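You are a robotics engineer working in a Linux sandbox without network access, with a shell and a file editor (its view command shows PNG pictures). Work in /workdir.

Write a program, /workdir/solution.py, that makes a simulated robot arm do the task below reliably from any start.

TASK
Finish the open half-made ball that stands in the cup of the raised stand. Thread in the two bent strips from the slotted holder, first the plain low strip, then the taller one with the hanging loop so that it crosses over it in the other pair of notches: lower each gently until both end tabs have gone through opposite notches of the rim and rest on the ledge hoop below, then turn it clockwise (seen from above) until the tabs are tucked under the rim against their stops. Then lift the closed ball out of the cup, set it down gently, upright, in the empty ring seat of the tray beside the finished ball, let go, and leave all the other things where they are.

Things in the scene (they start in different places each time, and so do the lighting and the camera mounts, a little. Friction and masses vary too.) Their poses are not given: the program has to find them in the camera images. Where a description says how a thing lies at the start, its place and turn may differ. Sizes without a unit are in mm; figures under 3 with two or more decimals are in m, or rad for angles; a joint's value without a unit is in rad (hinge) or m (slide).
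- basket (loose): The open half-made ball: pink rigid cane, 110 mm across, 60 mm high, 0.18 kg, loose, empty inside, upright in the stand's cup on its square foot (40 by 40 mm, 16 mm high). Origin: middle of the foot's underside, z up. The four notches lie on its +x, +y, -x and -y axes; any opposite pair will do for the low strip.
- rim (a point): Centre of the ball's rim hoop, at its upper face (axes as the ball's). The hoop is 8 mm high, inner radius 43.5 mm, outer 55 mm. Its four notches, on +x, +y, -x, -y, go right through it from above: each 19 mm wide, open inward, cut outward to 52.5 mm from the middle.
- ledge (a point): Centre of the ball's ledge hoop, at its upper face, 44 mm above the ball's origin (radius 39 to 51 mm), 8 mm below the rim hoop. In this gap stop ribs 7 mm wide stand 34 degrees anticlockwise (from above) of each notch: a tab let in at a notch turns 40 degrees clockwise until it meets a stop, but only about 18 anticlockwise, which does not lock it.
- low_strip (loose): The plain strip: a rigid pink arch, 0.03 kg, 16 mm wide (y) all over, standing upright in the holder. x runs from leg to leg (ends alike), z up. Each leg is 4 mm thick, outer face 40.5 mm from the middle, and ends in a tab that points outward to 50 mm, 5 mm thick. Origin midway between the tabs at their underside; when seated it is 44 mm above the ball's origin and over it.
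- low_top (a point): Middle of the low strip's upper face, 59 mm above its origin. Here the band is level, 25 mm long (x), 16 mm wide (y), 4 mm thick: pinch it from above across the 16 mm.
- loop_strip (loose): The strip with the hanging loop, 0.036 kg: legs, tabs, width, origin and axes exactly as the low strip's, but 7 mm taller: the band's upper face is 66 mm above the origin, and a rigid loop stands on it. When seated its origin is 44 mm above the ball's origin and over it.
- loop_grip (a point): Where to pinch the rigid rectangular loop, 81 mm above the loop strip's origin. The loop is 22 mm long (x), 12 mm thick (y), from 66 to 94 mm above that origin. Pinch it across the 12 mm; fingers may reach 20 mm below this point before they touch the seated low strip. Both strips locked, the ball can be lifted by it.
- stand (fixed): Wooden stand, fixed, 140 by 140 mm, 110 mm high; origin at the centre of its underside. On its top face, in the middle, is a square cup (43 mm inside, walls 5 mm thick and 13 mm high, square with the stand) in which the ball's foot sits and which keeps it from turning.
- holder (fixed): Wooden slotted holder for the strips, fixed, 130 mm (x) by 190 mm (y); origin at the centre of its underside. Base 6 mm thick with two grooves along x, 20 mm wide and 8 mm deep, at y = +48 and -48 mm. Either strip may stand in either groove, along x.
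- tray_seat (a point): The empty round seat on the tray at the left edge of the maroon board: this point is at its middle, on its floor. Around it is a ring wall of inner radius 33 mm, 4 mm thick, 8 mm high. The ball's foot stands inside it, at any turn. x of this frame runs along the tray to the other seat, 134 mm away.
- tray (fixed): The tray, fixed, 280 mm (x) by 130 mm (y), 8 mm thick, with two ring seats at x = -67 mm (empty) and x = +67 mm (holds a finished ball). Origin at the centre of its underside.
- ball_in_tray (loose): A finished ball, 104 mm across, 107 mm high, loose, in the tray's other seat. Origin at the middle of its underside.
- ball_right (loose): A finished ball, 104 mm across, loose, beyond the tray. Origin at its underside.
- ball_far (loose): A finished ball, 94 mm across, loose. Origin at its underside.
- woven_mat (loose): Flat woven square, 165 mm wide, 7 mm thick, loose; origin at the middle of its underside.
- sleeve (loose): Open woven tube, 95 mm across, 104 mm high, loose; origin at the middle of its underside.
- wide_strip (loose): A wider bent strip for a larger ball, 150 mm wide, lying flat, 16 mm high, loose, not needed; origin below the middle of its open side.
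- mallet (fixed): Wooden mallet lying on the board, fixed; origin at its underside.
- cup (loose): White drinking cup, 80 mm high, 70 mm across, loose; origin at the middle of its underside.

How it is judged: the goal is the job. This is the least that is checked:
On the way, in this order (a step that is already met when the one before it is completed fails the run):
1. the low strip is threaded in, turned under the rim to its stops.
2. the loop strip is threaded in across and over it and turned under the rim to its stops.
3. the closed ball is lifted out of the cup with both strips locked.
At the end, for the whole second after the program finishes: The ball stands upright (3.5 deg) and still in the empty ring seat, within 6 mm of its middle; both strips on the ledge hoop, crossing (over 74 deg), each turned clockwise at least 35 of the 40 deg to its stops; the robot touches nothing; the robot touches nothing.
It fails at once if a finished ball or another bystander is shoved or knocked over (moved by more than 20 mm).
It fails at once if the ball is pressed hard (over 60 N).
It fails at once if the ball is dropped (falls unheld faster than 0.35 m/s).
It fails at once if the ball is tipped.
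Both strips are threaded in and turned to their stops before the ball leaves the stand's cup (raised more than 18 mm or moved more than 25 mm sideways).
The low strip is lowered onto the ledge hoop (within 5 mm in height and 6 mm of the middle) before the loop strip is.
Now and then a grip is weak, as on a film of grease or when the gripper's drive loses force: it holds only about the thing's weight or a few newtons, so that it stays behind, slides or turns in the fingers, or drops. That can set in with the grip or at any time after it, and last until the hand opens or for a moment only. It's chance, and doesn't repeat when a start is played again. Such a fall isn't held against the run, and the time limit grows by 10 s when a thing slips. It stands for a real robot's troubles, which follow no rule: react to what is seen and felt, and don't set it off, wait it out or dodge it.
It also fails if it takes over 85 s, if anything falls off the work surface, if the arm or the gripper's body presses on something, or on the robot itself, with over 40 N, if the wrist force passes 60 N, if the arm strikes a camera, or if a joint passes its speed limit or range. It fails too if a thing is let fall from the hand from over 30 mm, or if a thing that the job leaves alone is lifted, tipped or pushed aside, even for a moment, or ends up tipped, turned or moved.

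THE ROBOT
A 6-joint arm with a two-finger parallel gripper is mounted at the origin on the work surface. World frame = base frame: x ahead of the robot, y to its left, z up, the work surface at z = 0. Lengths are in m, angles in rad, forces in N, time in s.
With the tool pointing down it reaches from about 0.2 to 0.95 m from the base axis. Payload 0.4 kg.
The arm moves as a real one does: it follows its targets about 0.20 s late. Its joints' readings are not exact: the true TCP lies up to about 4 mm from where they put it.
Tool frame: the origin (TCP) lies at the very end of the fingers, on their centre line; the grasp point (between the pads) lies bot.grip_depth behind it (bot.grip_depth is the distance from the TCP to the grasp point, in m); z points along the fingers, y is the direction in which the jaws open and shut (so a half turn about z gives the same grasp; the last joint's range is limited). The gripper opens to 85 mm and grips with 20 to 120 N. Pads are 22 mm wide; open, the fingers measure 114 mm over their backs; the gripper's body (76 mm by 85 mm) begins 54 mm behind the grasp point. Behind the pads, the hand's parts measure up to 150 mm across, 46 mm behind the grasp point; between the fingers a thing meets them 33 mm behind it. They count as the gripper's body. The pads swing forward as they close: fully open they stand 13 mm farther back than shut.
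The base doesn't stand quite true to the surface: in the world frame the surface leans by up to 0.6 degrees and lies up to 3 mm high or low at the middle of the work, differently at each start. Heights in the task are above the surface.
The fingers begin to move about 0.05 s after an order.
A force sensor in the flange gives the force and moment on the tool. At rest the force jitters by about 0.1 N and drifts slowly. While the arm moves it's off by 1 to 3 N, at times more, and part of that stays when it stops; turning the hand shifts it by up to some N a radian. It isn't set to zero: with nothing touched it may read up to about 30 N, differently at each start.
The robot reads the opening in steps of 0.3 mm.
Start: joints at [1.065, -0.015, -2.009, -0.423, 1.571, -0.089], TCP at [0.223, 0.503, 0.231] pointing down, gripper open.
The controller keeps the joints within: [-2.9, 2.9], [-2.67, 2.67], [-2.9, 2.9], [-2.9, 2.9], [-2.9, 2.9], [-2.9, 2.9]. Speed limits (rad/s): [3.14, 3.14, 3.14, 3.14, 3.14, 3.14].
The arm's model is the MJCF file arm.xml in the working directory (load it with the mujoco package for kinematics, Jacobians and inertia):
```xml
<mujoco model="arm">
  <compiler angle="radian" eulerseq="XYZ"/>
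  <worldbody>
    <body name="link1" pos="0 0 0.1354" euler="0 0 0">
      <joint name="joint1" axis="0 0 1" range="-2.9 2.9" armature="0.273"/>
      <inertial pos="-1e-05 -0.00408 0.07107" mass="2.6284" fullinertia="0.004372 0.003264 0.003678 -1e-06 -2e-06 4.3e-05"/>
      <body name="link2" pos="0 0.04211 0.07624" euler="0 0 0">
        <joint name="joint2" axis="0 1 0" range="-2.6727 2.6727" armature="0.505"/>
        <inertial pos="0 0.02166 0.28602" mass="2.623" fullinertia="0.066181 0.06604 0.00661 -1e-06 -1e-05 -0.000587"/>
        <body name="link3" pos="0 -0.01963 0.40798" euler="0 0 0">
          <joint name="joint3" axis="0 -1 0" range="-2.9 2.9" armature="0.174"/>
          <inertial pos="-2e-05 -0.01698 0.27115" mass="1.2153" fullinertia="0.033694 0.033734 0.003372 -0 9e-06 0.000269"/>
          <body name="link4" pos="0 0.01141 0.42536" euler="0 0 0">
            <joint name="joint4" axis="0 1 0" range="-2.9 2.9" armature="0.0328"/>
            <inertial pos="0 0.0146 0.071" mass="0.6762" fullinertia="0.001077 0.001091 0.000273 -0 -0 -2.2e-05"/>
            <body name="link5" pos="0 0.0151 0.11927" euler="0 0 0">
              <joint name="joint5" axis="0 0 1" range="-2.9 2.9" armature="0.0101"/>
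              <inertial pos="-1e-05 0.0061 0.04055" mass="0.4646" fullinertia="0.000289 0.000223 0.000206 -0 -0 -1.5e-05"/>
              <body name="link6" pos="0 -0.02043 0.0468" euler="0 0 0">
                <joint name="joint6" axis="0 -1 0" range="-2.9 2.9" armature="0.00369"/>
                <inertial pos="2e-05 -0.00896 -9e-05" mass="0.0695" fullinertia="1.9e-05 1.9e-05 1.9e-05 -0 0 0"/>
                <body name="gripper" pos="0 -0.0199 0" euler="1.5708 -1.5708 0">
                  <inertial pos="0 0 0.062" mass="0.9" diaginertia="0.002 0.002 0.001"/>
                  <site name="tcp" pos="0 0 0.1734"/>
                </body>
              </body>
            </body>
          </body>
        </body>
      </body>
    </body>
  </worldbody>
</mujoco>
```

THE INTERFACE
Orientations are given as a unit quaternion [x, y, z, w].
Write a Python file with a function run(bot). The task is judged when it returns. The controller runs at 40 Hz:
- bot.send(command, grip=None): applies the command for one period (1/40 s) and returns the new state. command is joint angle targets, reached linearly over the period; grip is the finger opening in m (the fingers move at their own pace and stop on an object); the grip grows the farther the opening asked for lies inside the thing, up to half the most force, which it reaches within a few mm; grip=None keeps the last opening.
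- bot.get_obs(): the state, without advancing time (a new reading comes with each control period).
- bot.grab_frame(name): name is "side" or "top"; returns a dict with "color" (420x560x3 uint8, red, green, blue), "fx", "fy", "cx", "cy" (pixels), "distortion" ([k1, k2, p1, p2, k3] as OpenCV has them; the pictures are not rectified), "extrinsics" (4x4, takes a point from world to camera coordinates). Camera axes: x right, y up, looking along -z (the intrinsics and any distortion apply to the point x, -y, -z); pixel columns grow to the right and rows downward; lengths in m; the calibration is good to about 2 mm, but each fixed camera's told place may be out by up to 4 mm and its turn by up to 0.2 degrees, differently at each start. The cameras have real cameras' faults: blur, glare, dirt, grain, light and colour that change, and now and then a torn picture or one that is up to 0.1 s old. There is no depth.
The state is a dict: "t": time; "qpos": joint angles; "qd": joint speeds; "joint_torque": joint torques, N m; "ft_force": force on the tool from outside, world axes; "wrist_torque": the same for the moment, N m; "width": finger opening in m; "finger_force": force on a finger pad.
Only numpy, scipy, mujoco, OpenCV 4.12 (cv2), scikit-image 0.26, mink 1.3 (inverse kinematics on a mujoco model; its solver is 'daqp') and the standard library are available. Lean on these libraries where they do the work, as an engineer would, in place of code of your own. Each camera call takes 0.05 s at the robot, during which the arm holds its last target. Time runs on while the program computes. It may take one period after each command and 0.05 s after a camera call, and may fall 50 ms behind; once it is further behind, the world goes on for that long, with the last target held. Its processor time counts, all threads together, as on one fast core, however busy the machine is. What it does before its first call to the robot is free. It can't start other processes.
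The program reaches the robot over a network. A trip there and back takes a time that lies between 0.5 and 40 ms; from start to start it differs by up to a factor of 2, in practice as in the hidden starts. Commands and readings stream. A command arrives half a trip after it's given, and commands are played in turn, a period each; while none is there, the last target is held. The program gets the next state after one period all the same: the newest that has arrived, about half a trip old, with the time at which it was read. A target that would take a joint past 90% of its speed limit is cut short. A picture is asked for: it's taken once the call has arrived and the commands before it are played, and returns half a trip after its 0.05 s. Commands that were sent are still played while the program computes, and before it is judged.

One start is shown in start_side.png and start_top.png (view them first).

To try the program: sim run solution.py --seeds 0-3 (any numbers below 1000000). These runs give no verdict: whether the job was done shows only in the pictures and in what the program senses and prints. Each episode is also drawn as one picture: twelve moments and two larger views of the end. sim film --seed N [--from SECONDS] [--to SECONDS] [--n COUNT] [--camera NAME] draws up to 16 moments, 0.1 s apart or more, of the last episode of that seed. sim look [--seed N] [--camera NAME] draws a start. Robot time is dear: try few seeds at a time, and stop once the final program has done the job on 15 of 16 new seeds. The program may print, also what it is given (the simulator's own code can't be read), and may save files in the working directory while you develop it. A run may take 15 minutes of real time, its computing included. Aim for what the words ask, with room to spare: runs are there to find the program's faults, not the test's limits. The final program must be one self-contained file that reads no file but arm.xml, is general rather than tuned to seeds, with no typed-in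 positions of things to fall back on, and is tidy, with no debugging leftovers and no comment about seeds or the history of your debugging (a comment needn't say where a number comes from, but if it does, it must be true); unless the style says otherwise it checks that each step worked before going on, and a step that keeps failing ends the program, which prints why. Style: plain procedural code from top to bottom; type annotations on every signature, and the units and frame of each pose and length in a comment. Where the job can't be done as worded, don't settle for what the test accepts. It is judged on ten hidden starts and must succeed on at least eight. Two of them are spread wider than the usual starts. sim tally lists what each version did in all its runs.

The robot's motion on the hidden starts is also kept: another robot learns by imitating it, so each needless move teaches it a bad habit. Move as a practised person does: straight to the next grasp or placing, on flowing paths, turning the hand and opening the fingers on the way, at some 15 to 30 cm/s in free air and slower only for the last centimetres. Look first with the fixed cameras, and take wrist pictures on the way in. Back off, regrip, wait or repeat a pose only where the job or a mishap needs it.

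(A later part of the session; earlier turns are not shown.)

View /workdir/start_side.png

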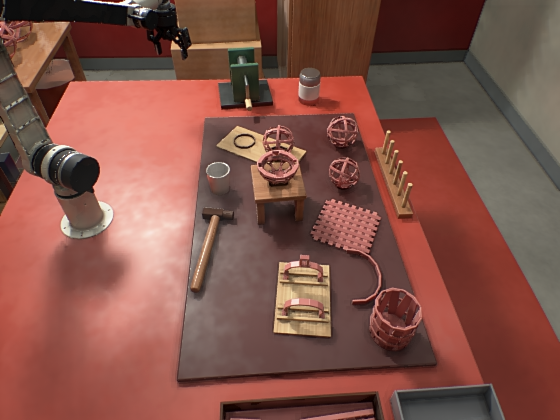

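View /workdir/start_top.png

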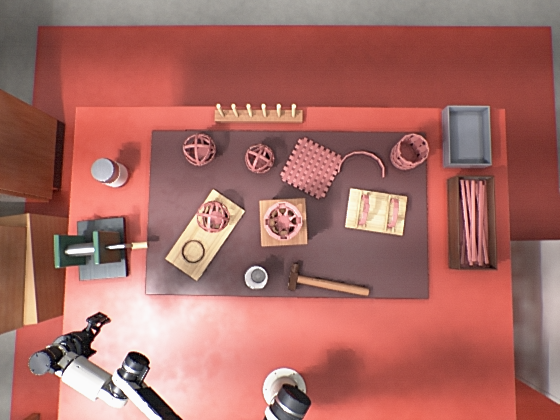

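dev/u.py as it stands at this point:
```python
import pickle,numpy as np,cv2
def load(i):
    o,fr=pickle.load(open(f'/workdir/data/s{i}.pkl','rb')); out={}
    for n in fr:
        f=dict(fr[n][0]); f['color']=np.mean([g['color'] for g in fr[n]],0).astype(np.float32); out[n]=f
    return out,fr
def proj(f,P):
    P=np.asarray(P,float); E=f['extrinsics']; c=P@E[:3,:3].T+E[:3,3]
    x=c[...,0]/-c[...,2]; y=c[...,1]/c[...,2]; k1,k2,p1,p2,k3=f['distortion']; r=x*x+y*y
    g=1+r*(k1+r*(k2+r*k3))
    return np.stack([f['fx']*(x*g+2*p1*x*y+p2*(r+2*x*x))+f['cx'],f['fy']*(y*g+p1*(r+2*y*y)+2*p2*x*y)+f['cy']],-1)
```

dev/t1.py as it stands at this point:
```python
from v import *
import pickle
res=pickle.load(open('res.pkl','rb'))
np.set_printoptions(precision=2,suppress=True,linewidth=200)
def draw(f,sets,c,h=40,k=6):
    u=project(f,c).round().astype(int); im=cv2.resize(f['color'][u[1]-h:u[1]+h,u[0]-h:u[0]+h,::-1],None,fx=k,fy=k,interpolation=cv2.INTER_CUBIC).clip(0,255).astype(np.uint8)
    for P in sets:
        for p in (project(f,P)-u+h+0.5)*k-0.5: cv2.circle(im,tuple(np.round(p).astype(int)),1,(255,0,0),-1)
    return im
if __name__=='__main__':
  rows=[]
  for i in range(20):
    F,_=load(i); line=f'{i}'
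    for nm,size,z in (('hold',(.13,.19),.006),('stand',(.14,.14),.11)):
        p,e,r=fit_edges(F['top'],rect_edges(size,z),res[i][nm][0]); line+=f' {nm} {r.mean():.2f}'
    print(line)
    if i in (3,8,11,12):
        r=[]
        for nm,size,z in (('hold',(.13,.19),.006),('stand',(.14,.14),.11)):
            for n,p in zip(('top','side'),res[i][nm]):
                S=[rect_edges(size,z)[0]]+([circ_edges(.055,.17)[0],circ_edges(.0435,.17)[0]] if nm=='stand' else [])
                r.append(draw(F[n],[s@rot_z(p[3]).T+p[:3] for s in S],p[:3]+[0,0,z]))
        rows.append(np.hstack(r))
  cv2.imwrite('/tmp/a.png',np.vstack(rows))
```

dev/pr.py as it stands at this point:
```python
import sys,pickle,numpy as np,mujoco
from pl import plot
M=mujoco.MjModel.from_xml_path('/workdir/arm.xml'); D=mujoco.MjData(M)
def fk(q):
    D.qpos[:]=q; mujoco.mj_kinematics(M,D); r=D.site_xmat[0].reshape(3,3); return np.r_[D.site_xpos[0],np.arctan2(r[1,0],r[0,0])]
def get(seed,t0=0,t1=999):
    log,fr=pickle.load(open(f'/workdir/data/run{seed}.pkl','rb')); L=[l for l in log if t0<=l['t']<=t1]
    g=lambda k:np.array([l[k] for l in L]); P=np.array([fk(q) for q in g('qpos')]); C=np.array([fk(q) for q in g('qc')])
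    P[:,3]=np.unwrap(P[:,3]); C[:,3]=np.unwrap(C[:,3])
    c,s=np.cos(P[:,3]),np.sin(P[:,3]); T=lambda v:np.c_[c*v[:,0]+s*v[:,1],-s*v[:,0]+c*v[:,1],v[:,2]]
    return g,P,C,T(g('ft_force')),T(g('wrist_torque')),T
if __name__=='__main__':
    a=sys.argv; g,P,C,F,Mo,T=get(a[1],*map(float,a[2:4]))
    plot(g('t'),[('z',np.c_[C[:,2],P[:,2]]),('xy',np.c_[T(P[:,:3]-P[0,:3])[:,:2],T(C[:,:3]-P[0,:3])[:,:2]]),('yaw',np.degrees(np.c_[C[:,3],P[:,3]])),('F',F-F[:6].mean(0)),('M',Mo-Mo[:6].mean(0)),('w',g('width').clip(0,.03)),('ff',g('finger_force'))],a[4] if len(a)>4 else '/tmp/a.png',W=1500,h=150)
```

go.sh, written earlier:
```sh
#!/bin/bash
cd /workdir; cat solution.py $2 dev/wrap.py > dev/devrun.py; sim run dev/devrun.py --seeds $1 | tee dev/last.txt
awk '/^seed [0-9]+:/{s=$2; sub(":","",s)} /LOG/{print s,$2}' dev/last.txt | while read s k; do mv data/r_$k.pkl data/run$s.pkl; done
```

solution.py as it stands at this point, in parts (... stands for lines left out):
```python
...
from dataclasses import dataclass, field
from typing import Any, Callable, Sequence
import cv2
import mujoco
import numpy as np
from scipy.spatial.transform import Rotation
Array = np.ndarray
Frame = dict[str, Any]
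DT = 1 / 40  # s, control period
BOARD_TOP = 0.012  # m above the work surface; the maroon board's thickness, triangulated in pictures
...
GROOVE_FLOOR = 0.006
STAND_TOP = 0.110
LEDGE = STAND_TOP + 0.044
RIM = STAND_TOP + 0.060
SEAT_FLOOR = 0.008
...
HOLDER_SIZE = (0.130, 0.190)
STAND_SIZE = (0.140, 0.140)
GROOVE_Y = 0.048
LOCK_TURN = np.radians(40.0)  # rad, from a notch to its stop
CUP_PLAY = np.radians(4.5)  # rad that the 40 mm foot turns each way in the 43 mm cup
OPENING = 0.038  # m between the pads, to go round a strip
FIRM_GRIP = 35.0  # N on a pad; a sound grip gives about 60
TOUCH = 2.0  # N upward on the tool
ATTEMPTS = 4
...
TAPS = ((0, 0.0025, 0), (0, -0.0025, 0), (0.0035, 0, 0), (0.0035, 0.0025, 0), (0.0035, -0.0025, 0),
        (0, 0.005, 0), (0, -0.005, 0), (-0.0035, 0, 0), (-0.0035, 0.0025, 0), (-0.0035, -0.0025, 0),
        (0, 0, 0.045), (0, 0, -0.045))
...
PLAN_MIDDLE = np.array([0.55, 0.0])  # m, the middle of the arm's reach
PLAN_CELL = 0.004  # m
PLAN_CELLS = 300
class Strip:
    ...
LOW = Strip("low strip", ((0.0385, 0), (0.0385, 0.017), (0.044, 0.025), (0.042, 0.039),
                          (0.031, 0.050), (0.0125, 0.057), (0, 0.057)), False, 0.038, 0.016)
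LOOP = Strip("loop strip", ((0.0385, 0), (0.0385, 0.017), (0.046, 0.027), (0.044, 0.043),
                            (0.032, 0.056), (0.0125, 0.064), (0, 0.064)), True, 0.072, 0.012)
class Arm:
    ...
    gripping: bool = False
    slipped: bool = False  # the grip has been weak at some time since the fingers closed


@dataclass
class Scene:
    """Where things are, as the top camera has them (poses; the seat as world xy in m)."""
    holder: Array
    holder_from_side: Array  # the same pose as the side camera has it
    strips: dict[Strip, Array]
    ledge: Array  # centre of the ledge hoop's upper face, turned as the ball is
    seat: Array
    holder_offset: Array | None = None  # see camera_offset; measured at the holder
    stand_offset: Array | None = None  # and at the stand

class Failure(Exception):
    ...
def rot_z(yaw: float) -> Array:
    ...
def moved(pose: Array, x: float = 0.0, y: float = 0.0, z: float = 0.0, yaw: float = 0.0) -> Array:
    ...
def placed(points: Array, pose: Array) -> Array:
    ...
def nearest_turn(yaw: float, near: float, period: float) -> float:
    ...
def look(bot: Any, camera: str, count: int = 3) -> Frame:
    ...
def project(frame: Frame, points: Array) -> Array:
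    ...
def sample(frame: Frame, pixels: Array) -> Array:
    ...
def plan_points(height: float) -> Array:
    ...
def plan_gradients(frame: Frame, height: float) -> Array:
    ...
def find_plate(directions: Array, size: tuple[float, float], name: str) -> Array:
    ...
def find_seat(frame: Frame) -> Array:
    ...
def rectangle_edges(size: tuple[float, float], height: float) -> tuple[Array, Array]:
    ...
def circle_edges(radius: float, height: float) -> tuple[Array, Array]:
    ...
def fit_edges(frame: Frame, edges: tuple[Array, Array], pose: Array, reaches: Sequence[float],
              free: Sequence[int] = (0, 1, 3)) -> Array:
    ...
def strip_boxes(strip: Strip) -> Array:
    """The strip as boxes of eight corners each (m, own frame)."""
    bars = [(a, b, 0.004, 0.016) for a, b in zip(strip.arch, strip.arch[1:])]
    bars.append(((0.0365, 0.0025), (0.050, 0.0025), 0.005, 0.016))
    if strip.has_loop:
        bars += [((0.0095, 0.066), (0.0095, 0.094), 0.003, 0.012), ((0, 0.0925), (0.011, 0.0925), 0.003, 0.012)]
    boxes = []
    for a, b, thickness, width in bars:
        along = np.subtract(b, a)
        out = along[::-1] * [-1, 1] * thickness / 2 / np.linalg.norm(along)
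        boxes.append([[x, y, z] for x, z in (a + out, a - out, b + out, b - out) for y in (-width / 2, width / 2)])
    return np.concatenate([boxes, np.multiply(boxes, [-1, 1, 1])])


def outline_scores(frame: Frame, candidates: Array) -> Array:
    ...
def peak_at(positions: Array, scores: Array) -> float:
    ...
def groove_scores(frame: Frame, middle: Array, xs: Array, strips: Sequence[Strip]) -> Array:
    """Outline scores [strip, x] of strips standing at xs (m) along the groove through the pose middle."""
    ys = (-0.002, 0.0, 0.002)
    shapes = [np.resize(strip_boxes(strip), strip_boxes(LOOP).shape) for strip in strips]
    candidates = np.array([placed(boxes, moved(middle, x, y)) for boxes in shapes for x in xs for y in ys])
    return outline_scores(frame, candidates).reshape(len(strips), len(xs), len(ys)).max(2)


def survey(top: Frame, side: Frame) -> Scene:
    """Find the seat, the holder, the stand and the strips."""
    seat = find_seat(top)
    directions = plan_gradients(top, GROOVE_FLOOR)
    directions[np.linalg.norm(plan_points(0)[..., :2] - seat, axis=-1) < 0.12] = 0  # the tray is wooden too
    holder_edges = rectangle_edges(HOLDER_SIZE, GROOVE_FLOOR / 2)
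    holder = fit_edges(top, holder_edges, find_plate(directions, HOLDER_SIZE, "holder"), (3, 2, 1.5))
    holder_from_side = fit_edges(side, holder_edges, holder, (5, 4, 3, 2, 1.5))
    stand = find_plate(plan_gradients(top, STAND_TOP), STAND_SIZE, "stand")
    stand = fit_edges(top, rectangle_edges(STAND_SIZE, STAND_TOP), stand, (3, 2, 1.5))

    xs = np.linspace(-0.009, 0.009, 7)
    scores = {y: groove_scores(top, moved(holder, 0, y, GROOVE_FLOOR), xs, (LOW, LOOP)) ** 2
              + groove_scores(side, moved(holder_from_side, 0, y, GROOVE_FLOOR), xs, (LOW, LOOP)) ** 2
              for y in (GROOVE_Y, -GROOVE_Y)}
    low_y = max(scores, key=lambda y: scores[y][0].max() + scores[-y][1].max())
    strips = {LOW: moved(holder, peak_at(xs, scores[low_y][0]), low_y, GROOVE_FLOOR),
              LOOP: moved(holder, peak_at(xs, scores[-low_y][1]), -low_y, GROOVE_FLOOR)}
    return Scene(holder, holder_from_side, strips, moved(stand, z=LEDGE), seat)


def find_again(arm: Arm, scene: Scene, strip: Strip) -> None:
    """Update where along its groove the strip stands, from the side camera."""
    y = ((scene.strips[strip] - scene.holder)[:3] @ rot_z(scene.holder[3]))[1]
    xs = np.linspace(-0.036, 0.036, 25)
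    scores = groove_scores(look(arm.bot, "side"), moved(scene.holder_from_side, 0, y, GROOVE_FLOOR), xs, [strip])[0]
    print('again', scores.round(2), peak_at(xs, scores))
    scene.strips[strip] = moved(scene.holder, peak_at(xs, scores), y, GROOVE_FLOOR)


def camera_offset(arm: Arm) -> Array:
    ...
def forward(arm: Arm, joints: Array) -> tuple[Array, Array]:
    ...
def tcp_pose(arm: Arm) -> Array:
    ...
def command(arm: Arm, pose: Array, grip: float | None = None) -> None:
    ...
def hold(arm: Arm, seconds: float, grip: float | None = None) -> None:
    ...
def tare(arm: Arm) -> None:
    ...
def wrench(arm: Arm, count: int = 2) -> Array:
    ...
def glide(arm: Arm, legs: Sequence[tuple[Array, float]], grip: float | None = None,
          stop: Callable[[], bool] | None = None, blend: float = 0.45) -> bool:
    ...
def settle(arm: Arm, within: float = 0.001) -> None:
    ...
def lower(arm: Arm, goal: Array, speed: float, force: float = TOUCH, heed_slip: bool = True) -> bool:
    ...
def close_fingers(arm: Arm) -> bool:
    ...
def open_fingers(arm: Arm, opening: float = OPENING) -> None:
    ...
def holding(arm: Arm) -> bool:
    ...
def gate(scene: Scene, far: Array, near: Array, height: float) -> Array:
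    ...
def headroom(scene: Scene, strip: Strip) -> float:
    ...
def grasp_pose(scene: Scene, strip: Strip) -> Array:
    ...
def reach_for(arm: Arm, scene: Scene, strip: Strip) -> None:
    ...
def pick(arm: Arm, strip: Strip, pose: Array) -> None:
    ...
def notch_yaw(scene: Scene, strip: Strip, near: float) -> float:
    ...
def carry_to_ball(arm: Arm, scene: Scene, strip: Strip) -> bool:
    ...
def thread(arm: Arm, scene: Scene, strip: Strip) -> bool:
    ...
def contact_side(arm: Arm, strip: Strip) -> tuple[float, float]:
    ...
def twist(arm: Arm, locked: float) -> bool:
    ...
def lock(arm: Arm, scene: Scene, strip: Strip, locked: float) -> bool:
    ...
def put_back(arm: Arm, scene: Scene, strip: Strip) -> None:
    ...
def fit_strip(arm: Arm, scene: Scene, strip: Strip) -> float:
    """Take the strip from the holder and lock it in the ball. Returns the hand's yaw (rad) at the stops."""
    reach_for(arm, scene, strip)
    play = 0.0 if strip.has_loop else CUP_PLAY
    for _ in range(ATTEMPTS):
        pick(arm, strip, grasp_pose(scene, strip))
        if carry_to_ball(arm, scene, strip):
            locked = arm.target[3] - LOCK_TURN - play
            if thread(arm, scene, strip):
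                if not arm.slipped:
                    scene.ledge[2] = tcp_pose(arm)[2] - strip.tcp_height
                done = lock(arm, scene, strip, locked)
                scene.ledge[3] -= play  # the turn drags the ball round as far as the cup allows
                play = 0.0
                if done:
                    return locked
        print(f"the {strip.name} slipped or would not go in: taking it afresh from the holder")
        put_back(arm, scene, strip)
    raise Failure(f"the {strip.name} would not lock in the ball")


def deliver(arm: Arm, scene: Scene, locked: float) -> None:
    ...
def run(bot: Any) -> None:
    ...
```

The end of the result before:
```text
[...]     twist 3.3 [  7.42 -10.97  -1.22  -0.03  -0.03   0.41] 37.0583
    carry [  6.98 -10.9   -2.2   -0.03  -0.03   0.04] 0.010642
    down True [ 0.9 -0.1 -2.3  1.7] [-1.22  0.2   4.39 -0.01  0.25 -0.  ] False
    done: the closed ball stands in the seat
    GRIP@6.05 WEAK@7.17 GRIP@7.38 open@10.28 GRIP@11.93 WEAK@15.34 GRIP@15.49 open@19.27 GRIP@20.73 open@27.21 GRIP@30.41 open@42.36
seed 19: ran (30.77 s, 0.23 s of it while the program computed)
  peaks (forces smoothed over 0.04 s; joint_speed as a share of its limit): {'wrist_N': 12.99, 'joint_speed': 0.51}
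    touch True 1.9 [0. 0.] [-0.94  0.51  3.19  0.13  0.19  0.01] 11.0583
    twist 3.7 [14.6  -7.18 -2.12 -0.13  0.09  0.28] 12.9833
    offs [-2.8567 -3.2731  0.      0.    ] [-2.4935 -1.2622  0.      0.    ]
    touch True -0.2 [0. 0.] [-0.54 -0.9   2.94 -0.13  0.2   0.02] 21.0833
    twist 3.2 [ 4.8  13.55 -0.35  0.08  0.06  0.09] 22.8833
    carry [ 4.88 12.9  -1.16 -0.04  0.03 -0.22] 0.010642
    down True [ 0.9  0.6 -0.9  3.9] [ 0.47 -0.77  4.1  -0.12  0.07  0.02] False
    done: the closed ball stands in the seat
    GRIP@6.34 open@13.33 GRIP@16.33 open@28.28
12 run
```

```bash
cd /workdir; sim film --seed 16 --from 10 --to 22 --n 4 --camera top; sim film --seed 16 --from 16 --to 16.5 --n 1 --camera top;  sim film --seed 16 --from 16 --to 16.5 --n 1 --camera side; grep -A3 'seed 16:' dev/last.txt; ls data | grep run16; ls -t pics | head -4
```

```text
picture: /workdir/pics/part_1_16.png
picture: /workdir/pics/part_2_16.png
picture: /workdir/pics/part_3_16.png
seed 16: stopped at 85.00 s: out of time (85.0 s, 0.21 s of it while the program computed)
  peaks (forces smoothed over 0.04 s; joint_speed as a share of its limit): {'wrist_N': 9.56, 'joint_speed': 0.46}
  printed:
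    survey [ 0.4885 -0.2741  0.018   0.035 ] [ 0.5773  0.011   0.166  -0.5325] [0.4665 0.294 ]
part_3_16.png
part_2_16.png
part_1_16.png
film_47_19.png
```

View /workdir/pics/part_2_16.png

View /workdir/pics/film_47_16.png

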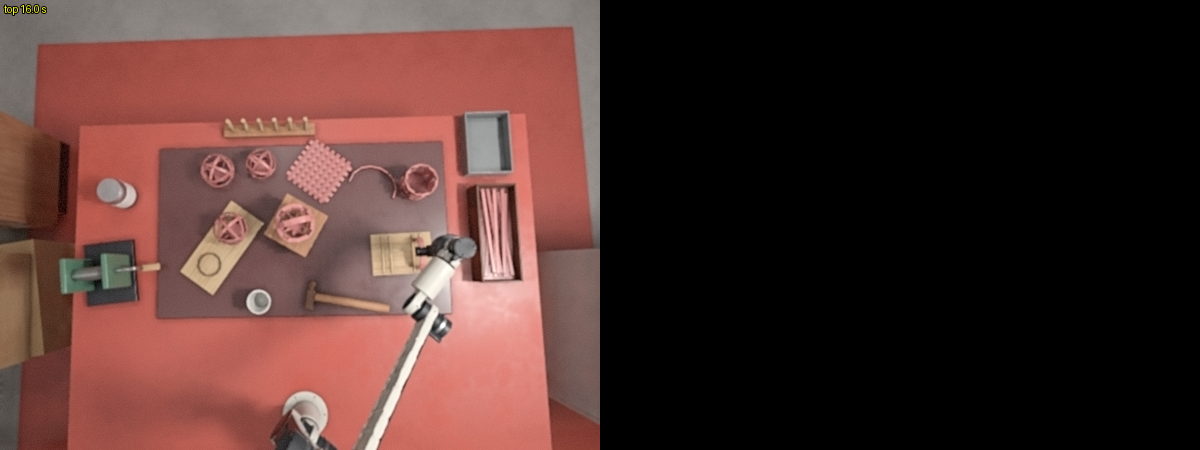

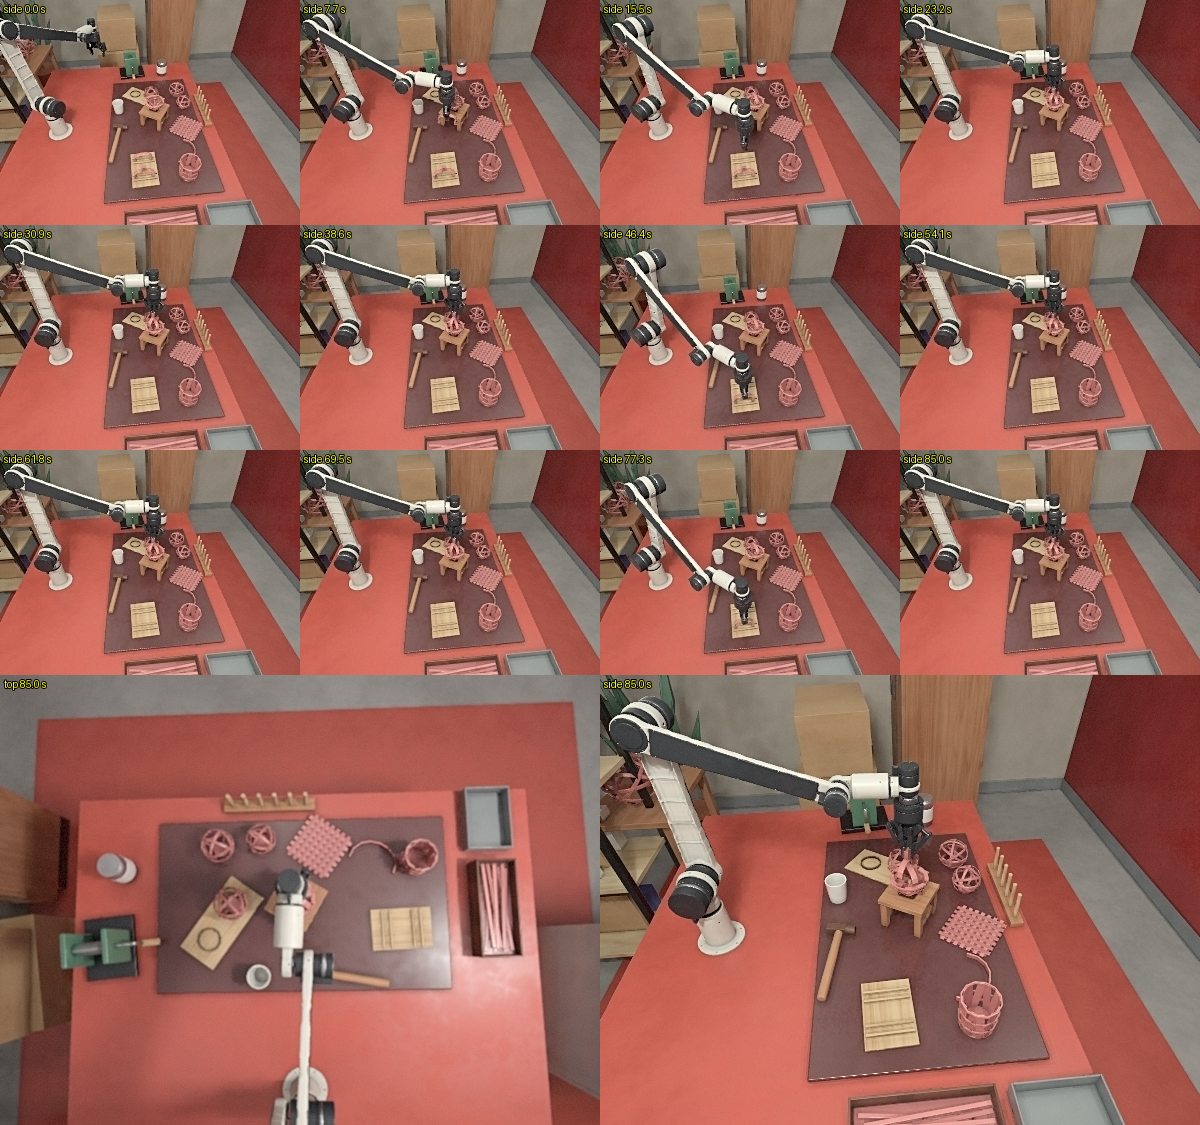

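```bash
cd /workdir/dev; cat > t10.py <<'E'
import sys; sys.path.insert(0,'..')
from solution import *
from u import load
from t1 import draw
F,_=load(16); f=dict(F['top']); f['color']=cv2.resize(cv2.imread('../pics/part_2_16.png')[:,:600,::-1],(560,420),interpolation=cv2.INTER_AREA).astype(np.float32)
L=np.array([.5773,.011,.166,-.5325]); ims=[]
for g in (F['top'],f):
    ang=np.radians(np.arange(-15,15.1,.5)); pts=np.array([rot_z(k*np.pi/2)@[r,y,.016] for k in range(4) for r in (.046,.048,.050) for y in np.linspace(-.009,.009,7)])
    b=np.array([sample(g,project(g,placed(pts,moved(L,yaw=a))[None])).reshape(4,-1).mean(1) for a in ang]); w=np.maximum(b.min(0)+.5*np.ptp(b,axis=0)-b,0)
    print(np.degrees(ang@w/w.sum(0)), (fit_edges(g,circle_edges(.055,.016),L,(1.5,1,1),(0,1))-L)*1e3)
    ims.append(draw(g,[placed(pts,L)[::3]],L[:3],28,12))
cv2.imwrite('/tmp/a.png',np.hstack(ims))
E
python t10.py; python pr.py 19 10.5 14 /tmp/b.png
```

View /tmp/a.png

View /tmp/b.png

```text
[-0.06  0.23  0.17  0.16] [0.35 1.32 0.   0.  ]
[  8.15   5.08 -11.87  12.46] [ 2.47 -7.03  0.    0.  ]
```

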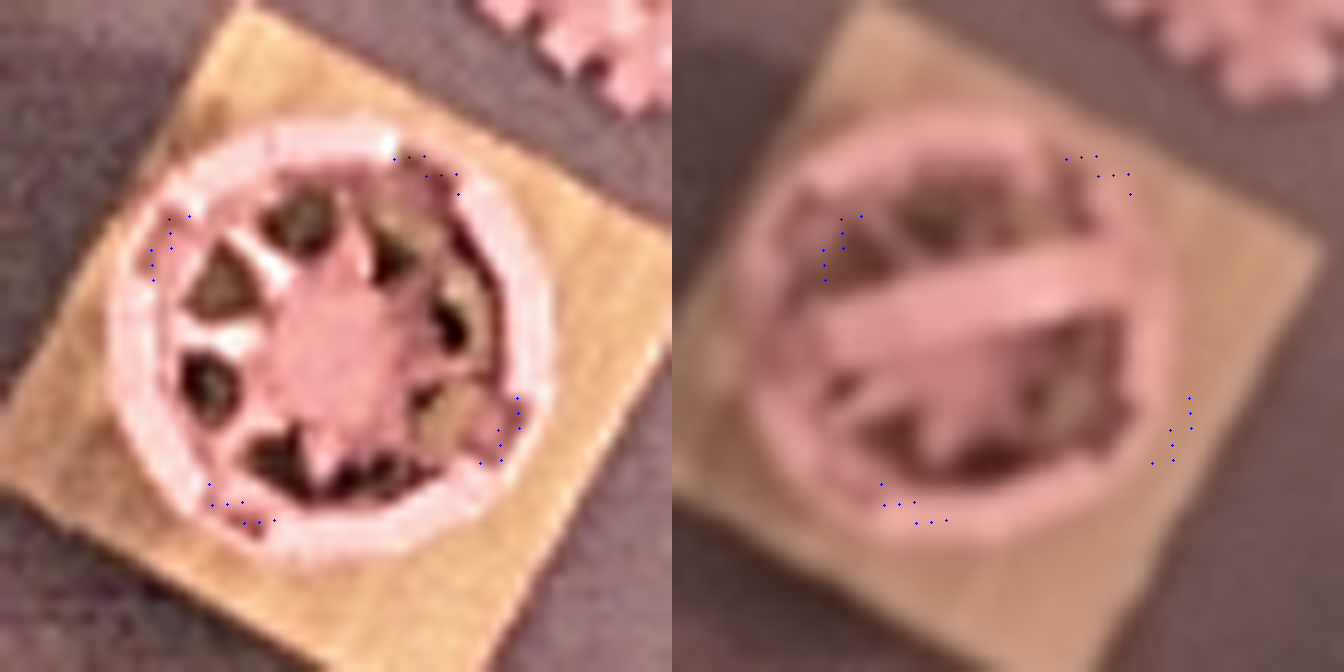

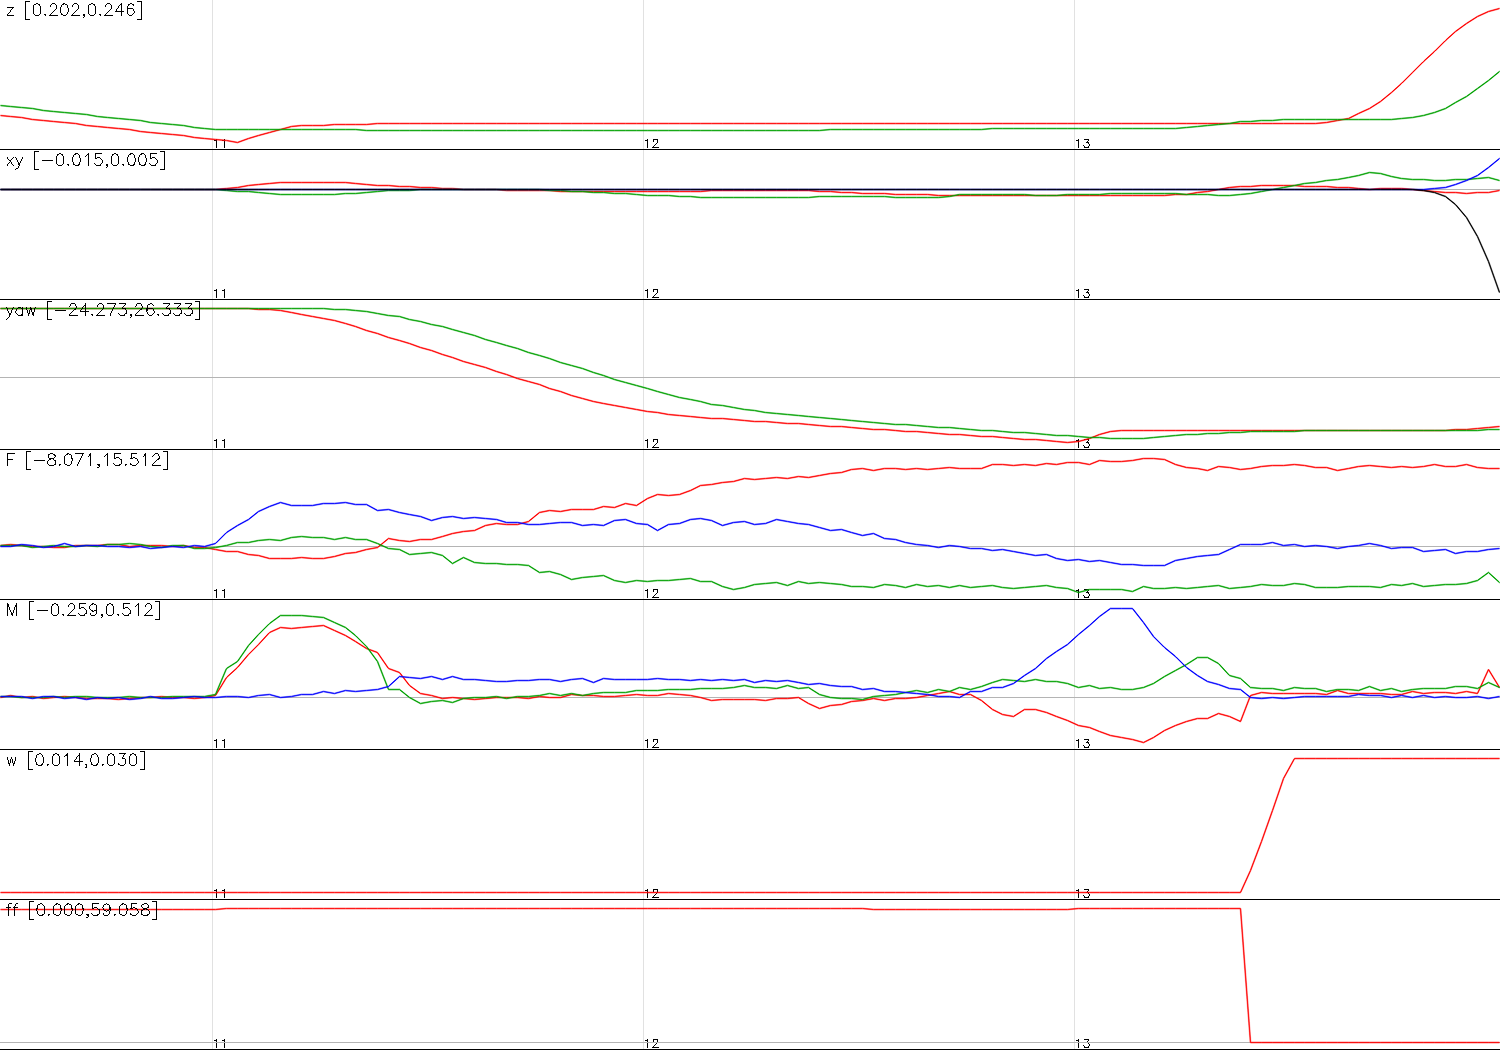

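```bash
cd /workdir; python - <<'E'
s=open('solution.py').read()
s=s.replace('''    holder: Array
    holder_from_side''','''    stand: Array
    rim_seen: Array  # the stand's pose fitted to the outline of the ball's rim at the start
    holder: Array
    holder_from_side''')
s=s.replace('''    return Scene(holder, holder_from_side,''','''    return Scene(stand, fit_rim(top, stand), holder, holder_from_side,''')
s=s.replace('''def survey(''','''def fit_rim(top: Frame, stand: Array) -> Array:
    """The stand's pose, shifted until the ball's rim over it lies on its outline in the picture."""
    return fit_edges(top, circle_edges(0.055, RIM), stand, (1.5, 1, 1), free=(0, 1))


def survey(''')
s=s.replace('''def find_again(''','''def find_ball(arm: Arm, scene: Scene) -> None:
    """Update how the ball sits in the play of its cup, from its rim and its notches, which look dark.
    The hand must be away from it."""
    top = look(arm.bot, "top")
    shift = np.clip(fit_rim(top, scene.stand) - scene.rim_seen, -0.002, 0.002)
    yaws = np.radians(np.arange(-16, 16.1, 0.5))
    notches = np.array([rot_z(k * np.pi / 2) @ [x, y, RIM] for k in range(4) for x in (0.046, 0.048, 0.050)
                        for y in np.linspace(-0.009, 0.009, 7)])
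    points = np.array([placed(notches, moved(scene.stand + shift, yaw=yaw)) for yaw in yaws])
    brightness = sample(top, project(top, points)).mean((1, 2))
    darkness = np.maximum((brightness.min() + brightness.max()) / 2 - brightness, 0) + 1e-9
    yaw = scene.stand[3] + np.clip(darkness @ yaws / darkness.sum(), -CUP_PLAY, CUP_PLAY)
    print('ball', shift[:2] * 1e3, np.degrees(darkness @ yaws / darkness.sum()).round(2), np.ptp(brightness).round())
    scene.ledge = np.r_[(scene.stand + shift)[:2], scene.ledge[2], nearest_turn(yaw, scene.ledge[3], np.pi / 2)]


def find_again(''')
s=s.replace('''        pick(arm, strip, grasp_pose(scene, strip))
        if carry''','''        if strip.has_loop:
            find_ball(arm, scene)
        pick(arm, strip, grasp_pose(scene, strip))
        if carry''')
open('solution.py','w').write(s)
E
dev/go.sh 16 | grep -v -e drawn -e printed -e LOG -e survey
```

```text
seed 16: ran (32.26 s, 0.17 s of it while the program computed)
  peaks (forces smoothed over 0.04 s; joint_speed as a share of its limit): {'wrist_N': 11.24, 'joint_speed': 0.46}
    touch True -0.9 [0. 0.] [-1.68 -0.91  2.61 -0.1   0.19 -0.01] 11.1083
    twist 3.6 [-6.96  2.69 -1.91  0.17  0.21  0.12] 13.0333
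    offs [7.0493 2.8103 0.     0.    ] [5.4854 2.3657 0.     0.    ]
    ball [-0.1044  0.479 ] -4.34 65.0
    touch True -0.6 [0. 0.] [-0.77  1.19  2.47  0.22  0.14 -0.02] 22.5917
    twist 4.0 [ 2.1   8.61 -1.85  0.7  -0.17  0.25] 24.4667
    carry [ 2.06  6.65 -2.4   0.27 -0.09 -0.08] 0.010955000000000001
    down True [ 0.7  0.5 -3.2  0.4] [-1.09 -0.32  4.64 -0.07  0.25 -0.  ] False
    done: the closed ball stands in the seat
    GRIP@6.15 open@13.38 GRIP@17.19 open@29.77
1 run
```

```bash
cd /workdir; sim film --seed 16 --from 16 --to 16.5 --n 1 --camera top;  sim film --seed 16 --from 16 --to 16.5 --n 1 --camera side; python -c "
import cv2,numpy as np
z=lambda f,x,y:cv2.resize(cv2.imread(f'pics/part_{f}_16.png')[y-35:y+35,x-35:x+35],None,fx=9,fy=9,interpolation=cv2.INTER_CUBIC)
d=lambda a,b:np.clip(128+3*(a.astype(int)-b),0,255).astype(np.uint8)
a,b,c,e=z(2,296,224),z(4,296,224),z(3,308,208),z(5,308,208)
cv2.imwrite('/tmp/a.png',np.vstack([np.hstack([a,b,d(a,b)]),np.hstack([c,e,d(c,e)])]))"
```

View /tmp/a.png

```text
picture: /workdir/pics/part_4_16.png
picture: /workdir/pics/part_5_16.png
```

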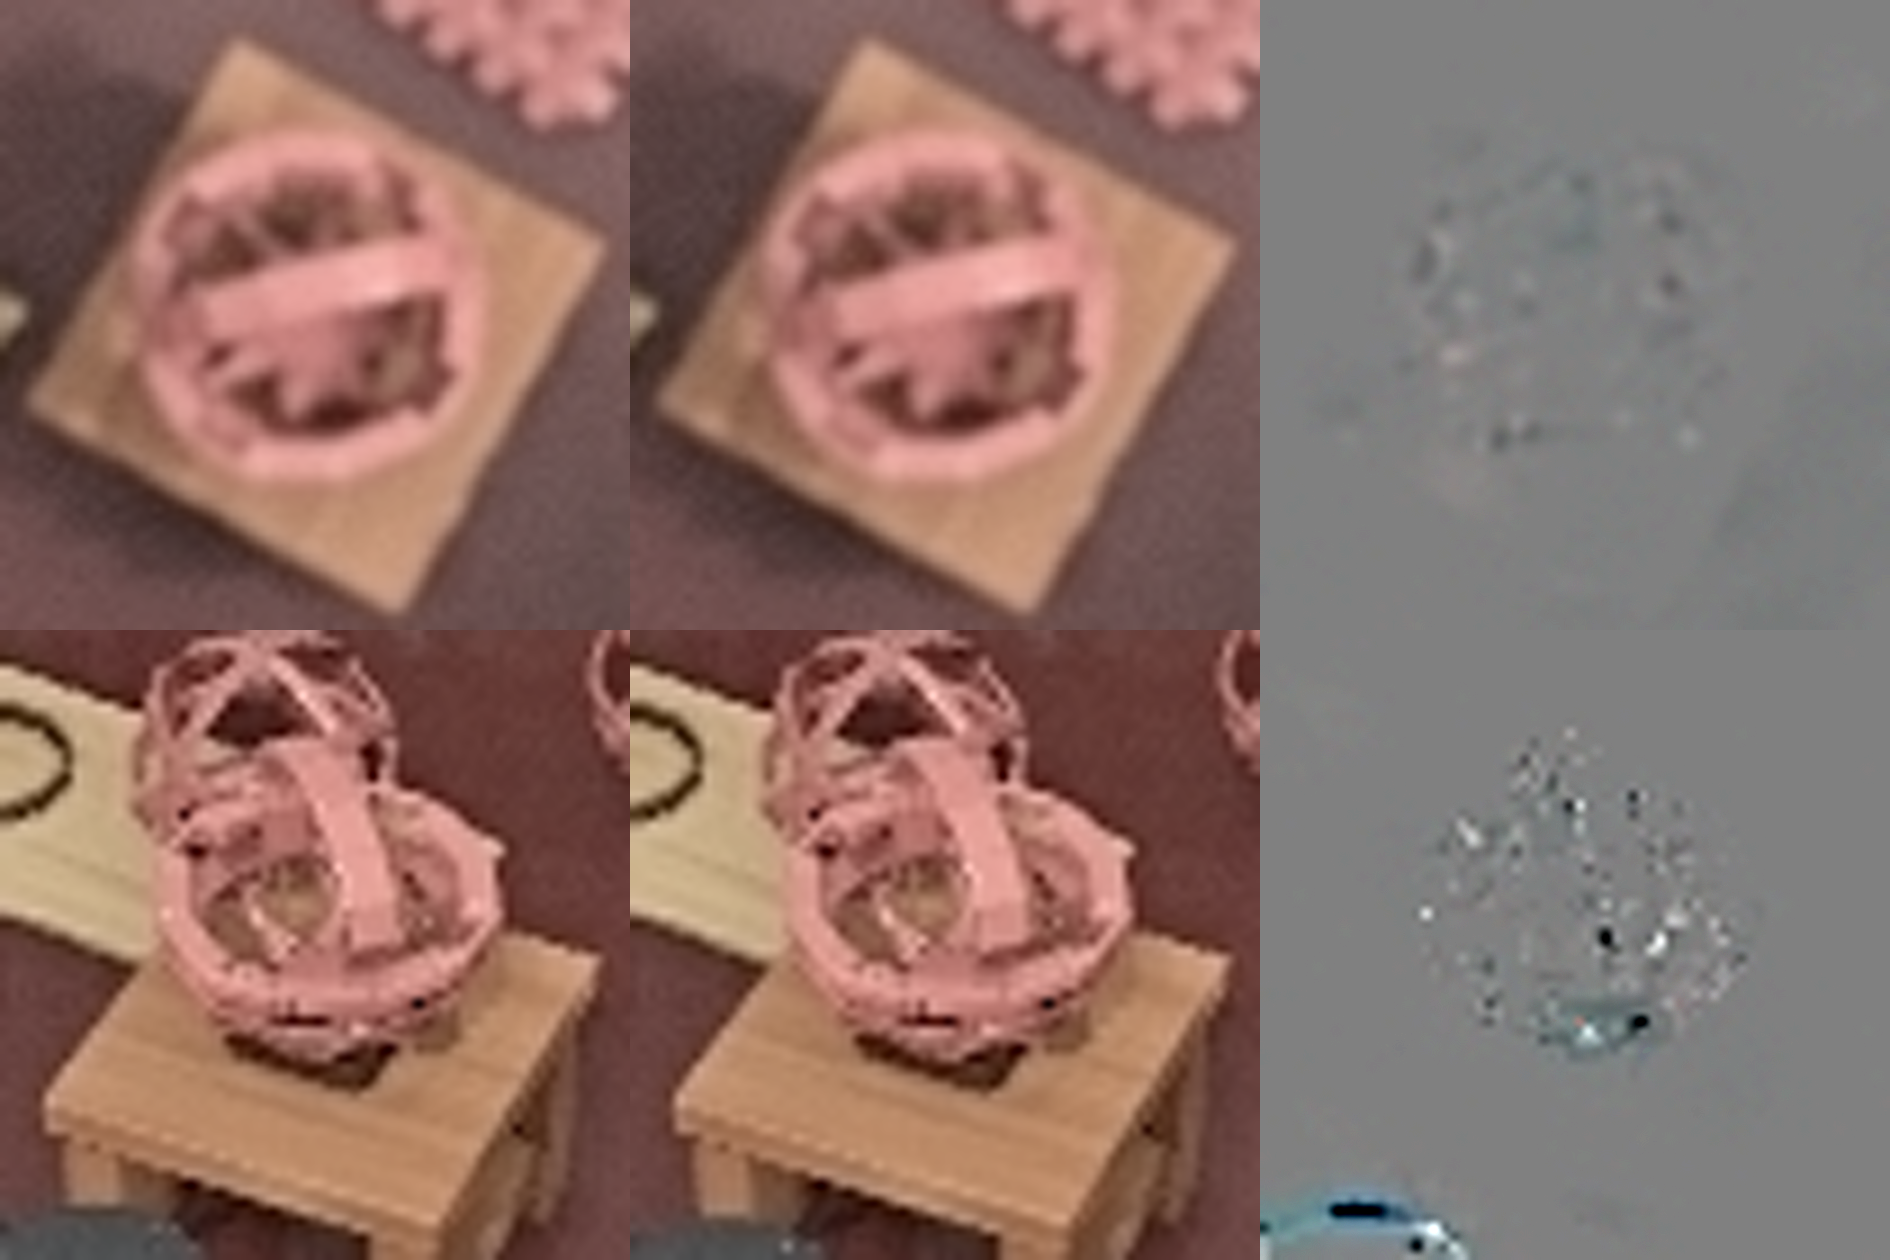

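```bash
cd /workdir; cat > dev/exp3.py <<'E'

_thread=thread
def thread(arm,scene,strip):
    if not strip.has_loop: return _thread(arm,scene,strip)
    seated = np.r_[scene.ledge[:3], arm.target[3]] + scene.stand_offset + [0, 0, strip.tcp_height, 0]
    for x,y,a in [(0,y,0) for y in (0,.8,1.6,2.4,3.2,-.8,-1.6,-2.4,0)]+[(x,.5,0) for x in (1.5,3,4.5,-1.5,-3,0)]+[(0,.5,a) for a in (1,2,-1,-2,0)]:
        goal=moved(seated,x*1e-3,y*1e-3,yaw=np.radians(a))
        glide(arm,[(np.r_[arm.target[:2],seated[2]+.02,arm.target[3]],.06),(moved(goal,z=.02),.03)],blend=.15); settle(arm); hold(arm,.2); tare(arm)
        t=lower(arm,moved(goal,z=.009),.012,1.5,False); p=tcp_pose(arm)-seated
        print((x,y,a),t,(p[:3]@rot_z(seated[3])*1e3).round(1),np.degrees(p[3]).round(2),wrench(arm).round(2),arm.slipped)
    raise Failure('exp')
E
dev/go.sh 16 dev/exp3.py | grep -v -e drawn -e printed -e LOG -e survey
```

```text
seed 16: ran (58.29 s, 0.23 s of it while the program computed)
  peaks (forces smoothed over 0.04 s; joint_speed as a share of its limit): {'wrist_N': 7.08, 'joint_speed': 0.46}
    touch True -0.9 [0. 0.] [-1.82 -0.57  2.58 -0.1   0.18 -0.01] 11.1417
    twist 3.9 [-7.03  2.54 -2.35  0.18  0.2   0.17] 13.0917
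    offs [7.0904 2.8305 0.     0.    ] [5.4529 2.359  0.     0.    ]
    ball [-0.216   0.3116] -3.95 62.0
    (0, 0, 0) False [ 0.5  0.4 11.3] -0.06 [ 0.26  0.3   0.26  0.01 -0.    0.  ] False
    (0, 0.8, 0) True [-0.5  0.  14.5] -0.28 [-0.05  0.54  1.53  0.05  0.13 -0.01] False
    (0, 1.6, 0) False [ 0.2  1.6 11.8] 0.0 [ 0.03 -0.05  0.46 -0.01 -0.    0.  ] False
    (0, 2.4, 0) False [ 0.1  2.1 12.1] -0.02 [ 0.36 -0.55  0.66 -0.1  -0.03 -0.02] False
    (0, 3.2, 0) True [ 0.   2.6 15.1] -0.05 [-0.41  0.42  2.01  0.15  0.12 -0.02] False
    (0, -0.8, 0) True [ 0.4 -1.3 15.2] -0.0 [ 0.12 -0.11  1.74  0.01  0.01  0.01] False
    (0, -1.6, 0) True [ 0.3 -2.1 15.2] -0.01 [-0.37  0.49  2.09  0.07  0.05 -0.01] False
    (0, -2.4, 0) True [ 0.2 -2.7 15.2] 0.0 [ 0.14 -0.07  1.64  0.02 -0.03  0.  ] False
    (0, 0, 0) True [ 0.3 -0.4 15.1] 0.0 [0.01 0.25 1.79 0.07 0.   0.02] False
    (1.5, 0.5, 0) False [ 1.5  0.5 11.7] 0.01 [ 0.01  0.07  0.42  0.   -0.   -0.  ] False
    (3, 0.5, 0) False [ 3.   0.4 11.8] -0.0 [-0.36 -0.42  0.53 -0.02  0.01  0.01] False
    (4.5, 0.5, 0) False [ 4.5  0.4 11.8] -0.0 [ 0.25 -0.    0.36 -0.03  0.01  0.01] False
    (-1.5, 0.5, 0) True [-1.9 -0.  14.3] -0.27 [-0.49  0.25  1.95  0.08  0.22 -0.01] False
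    (-3, 0.5, 0) True [-3.1 -0.1 13.9] -0.26 [-1.19  0.2   2.03  0.08  0.29 -0.02] False
    (0, 0.5, 0) True [-0.1 -0.  13.4] -0.29 [-1.09  0.09  1.96  0.06  0.26 -0.  ] False
    (0, 0.5, 1) True [-0.   0.1 13.3] 0.91 [-0.29  1.06  1.67  0.08  0.23 -0.02] False
    (0, 0.5, 2) True [-0.   0.2 13.2] 1.94 [-0.21  0.27  1.66  0.05  0.17 -0.01] False
    (0, 0.5, -1) True [ 0.5  0.1 16. ] -1.0 [ 0.29 -0.11  1.57 -0.03 -0.02 -0.01] False
    (0, 0.5, -2) True [ 0.6  0.1 16.1] -2.02 [ 0.15 -0.35  1.59 -0.05 -0.04 -0.01] False
    (0, 0.5, 0) True [-0.5 -0.1 12.6] -0.05 [-0.27  0.37  2.05  0.16  0.22 -0.02] False
    gave up: exp
    GRIP@6.18 open@13.44 GRIP@17.25
1 run
```

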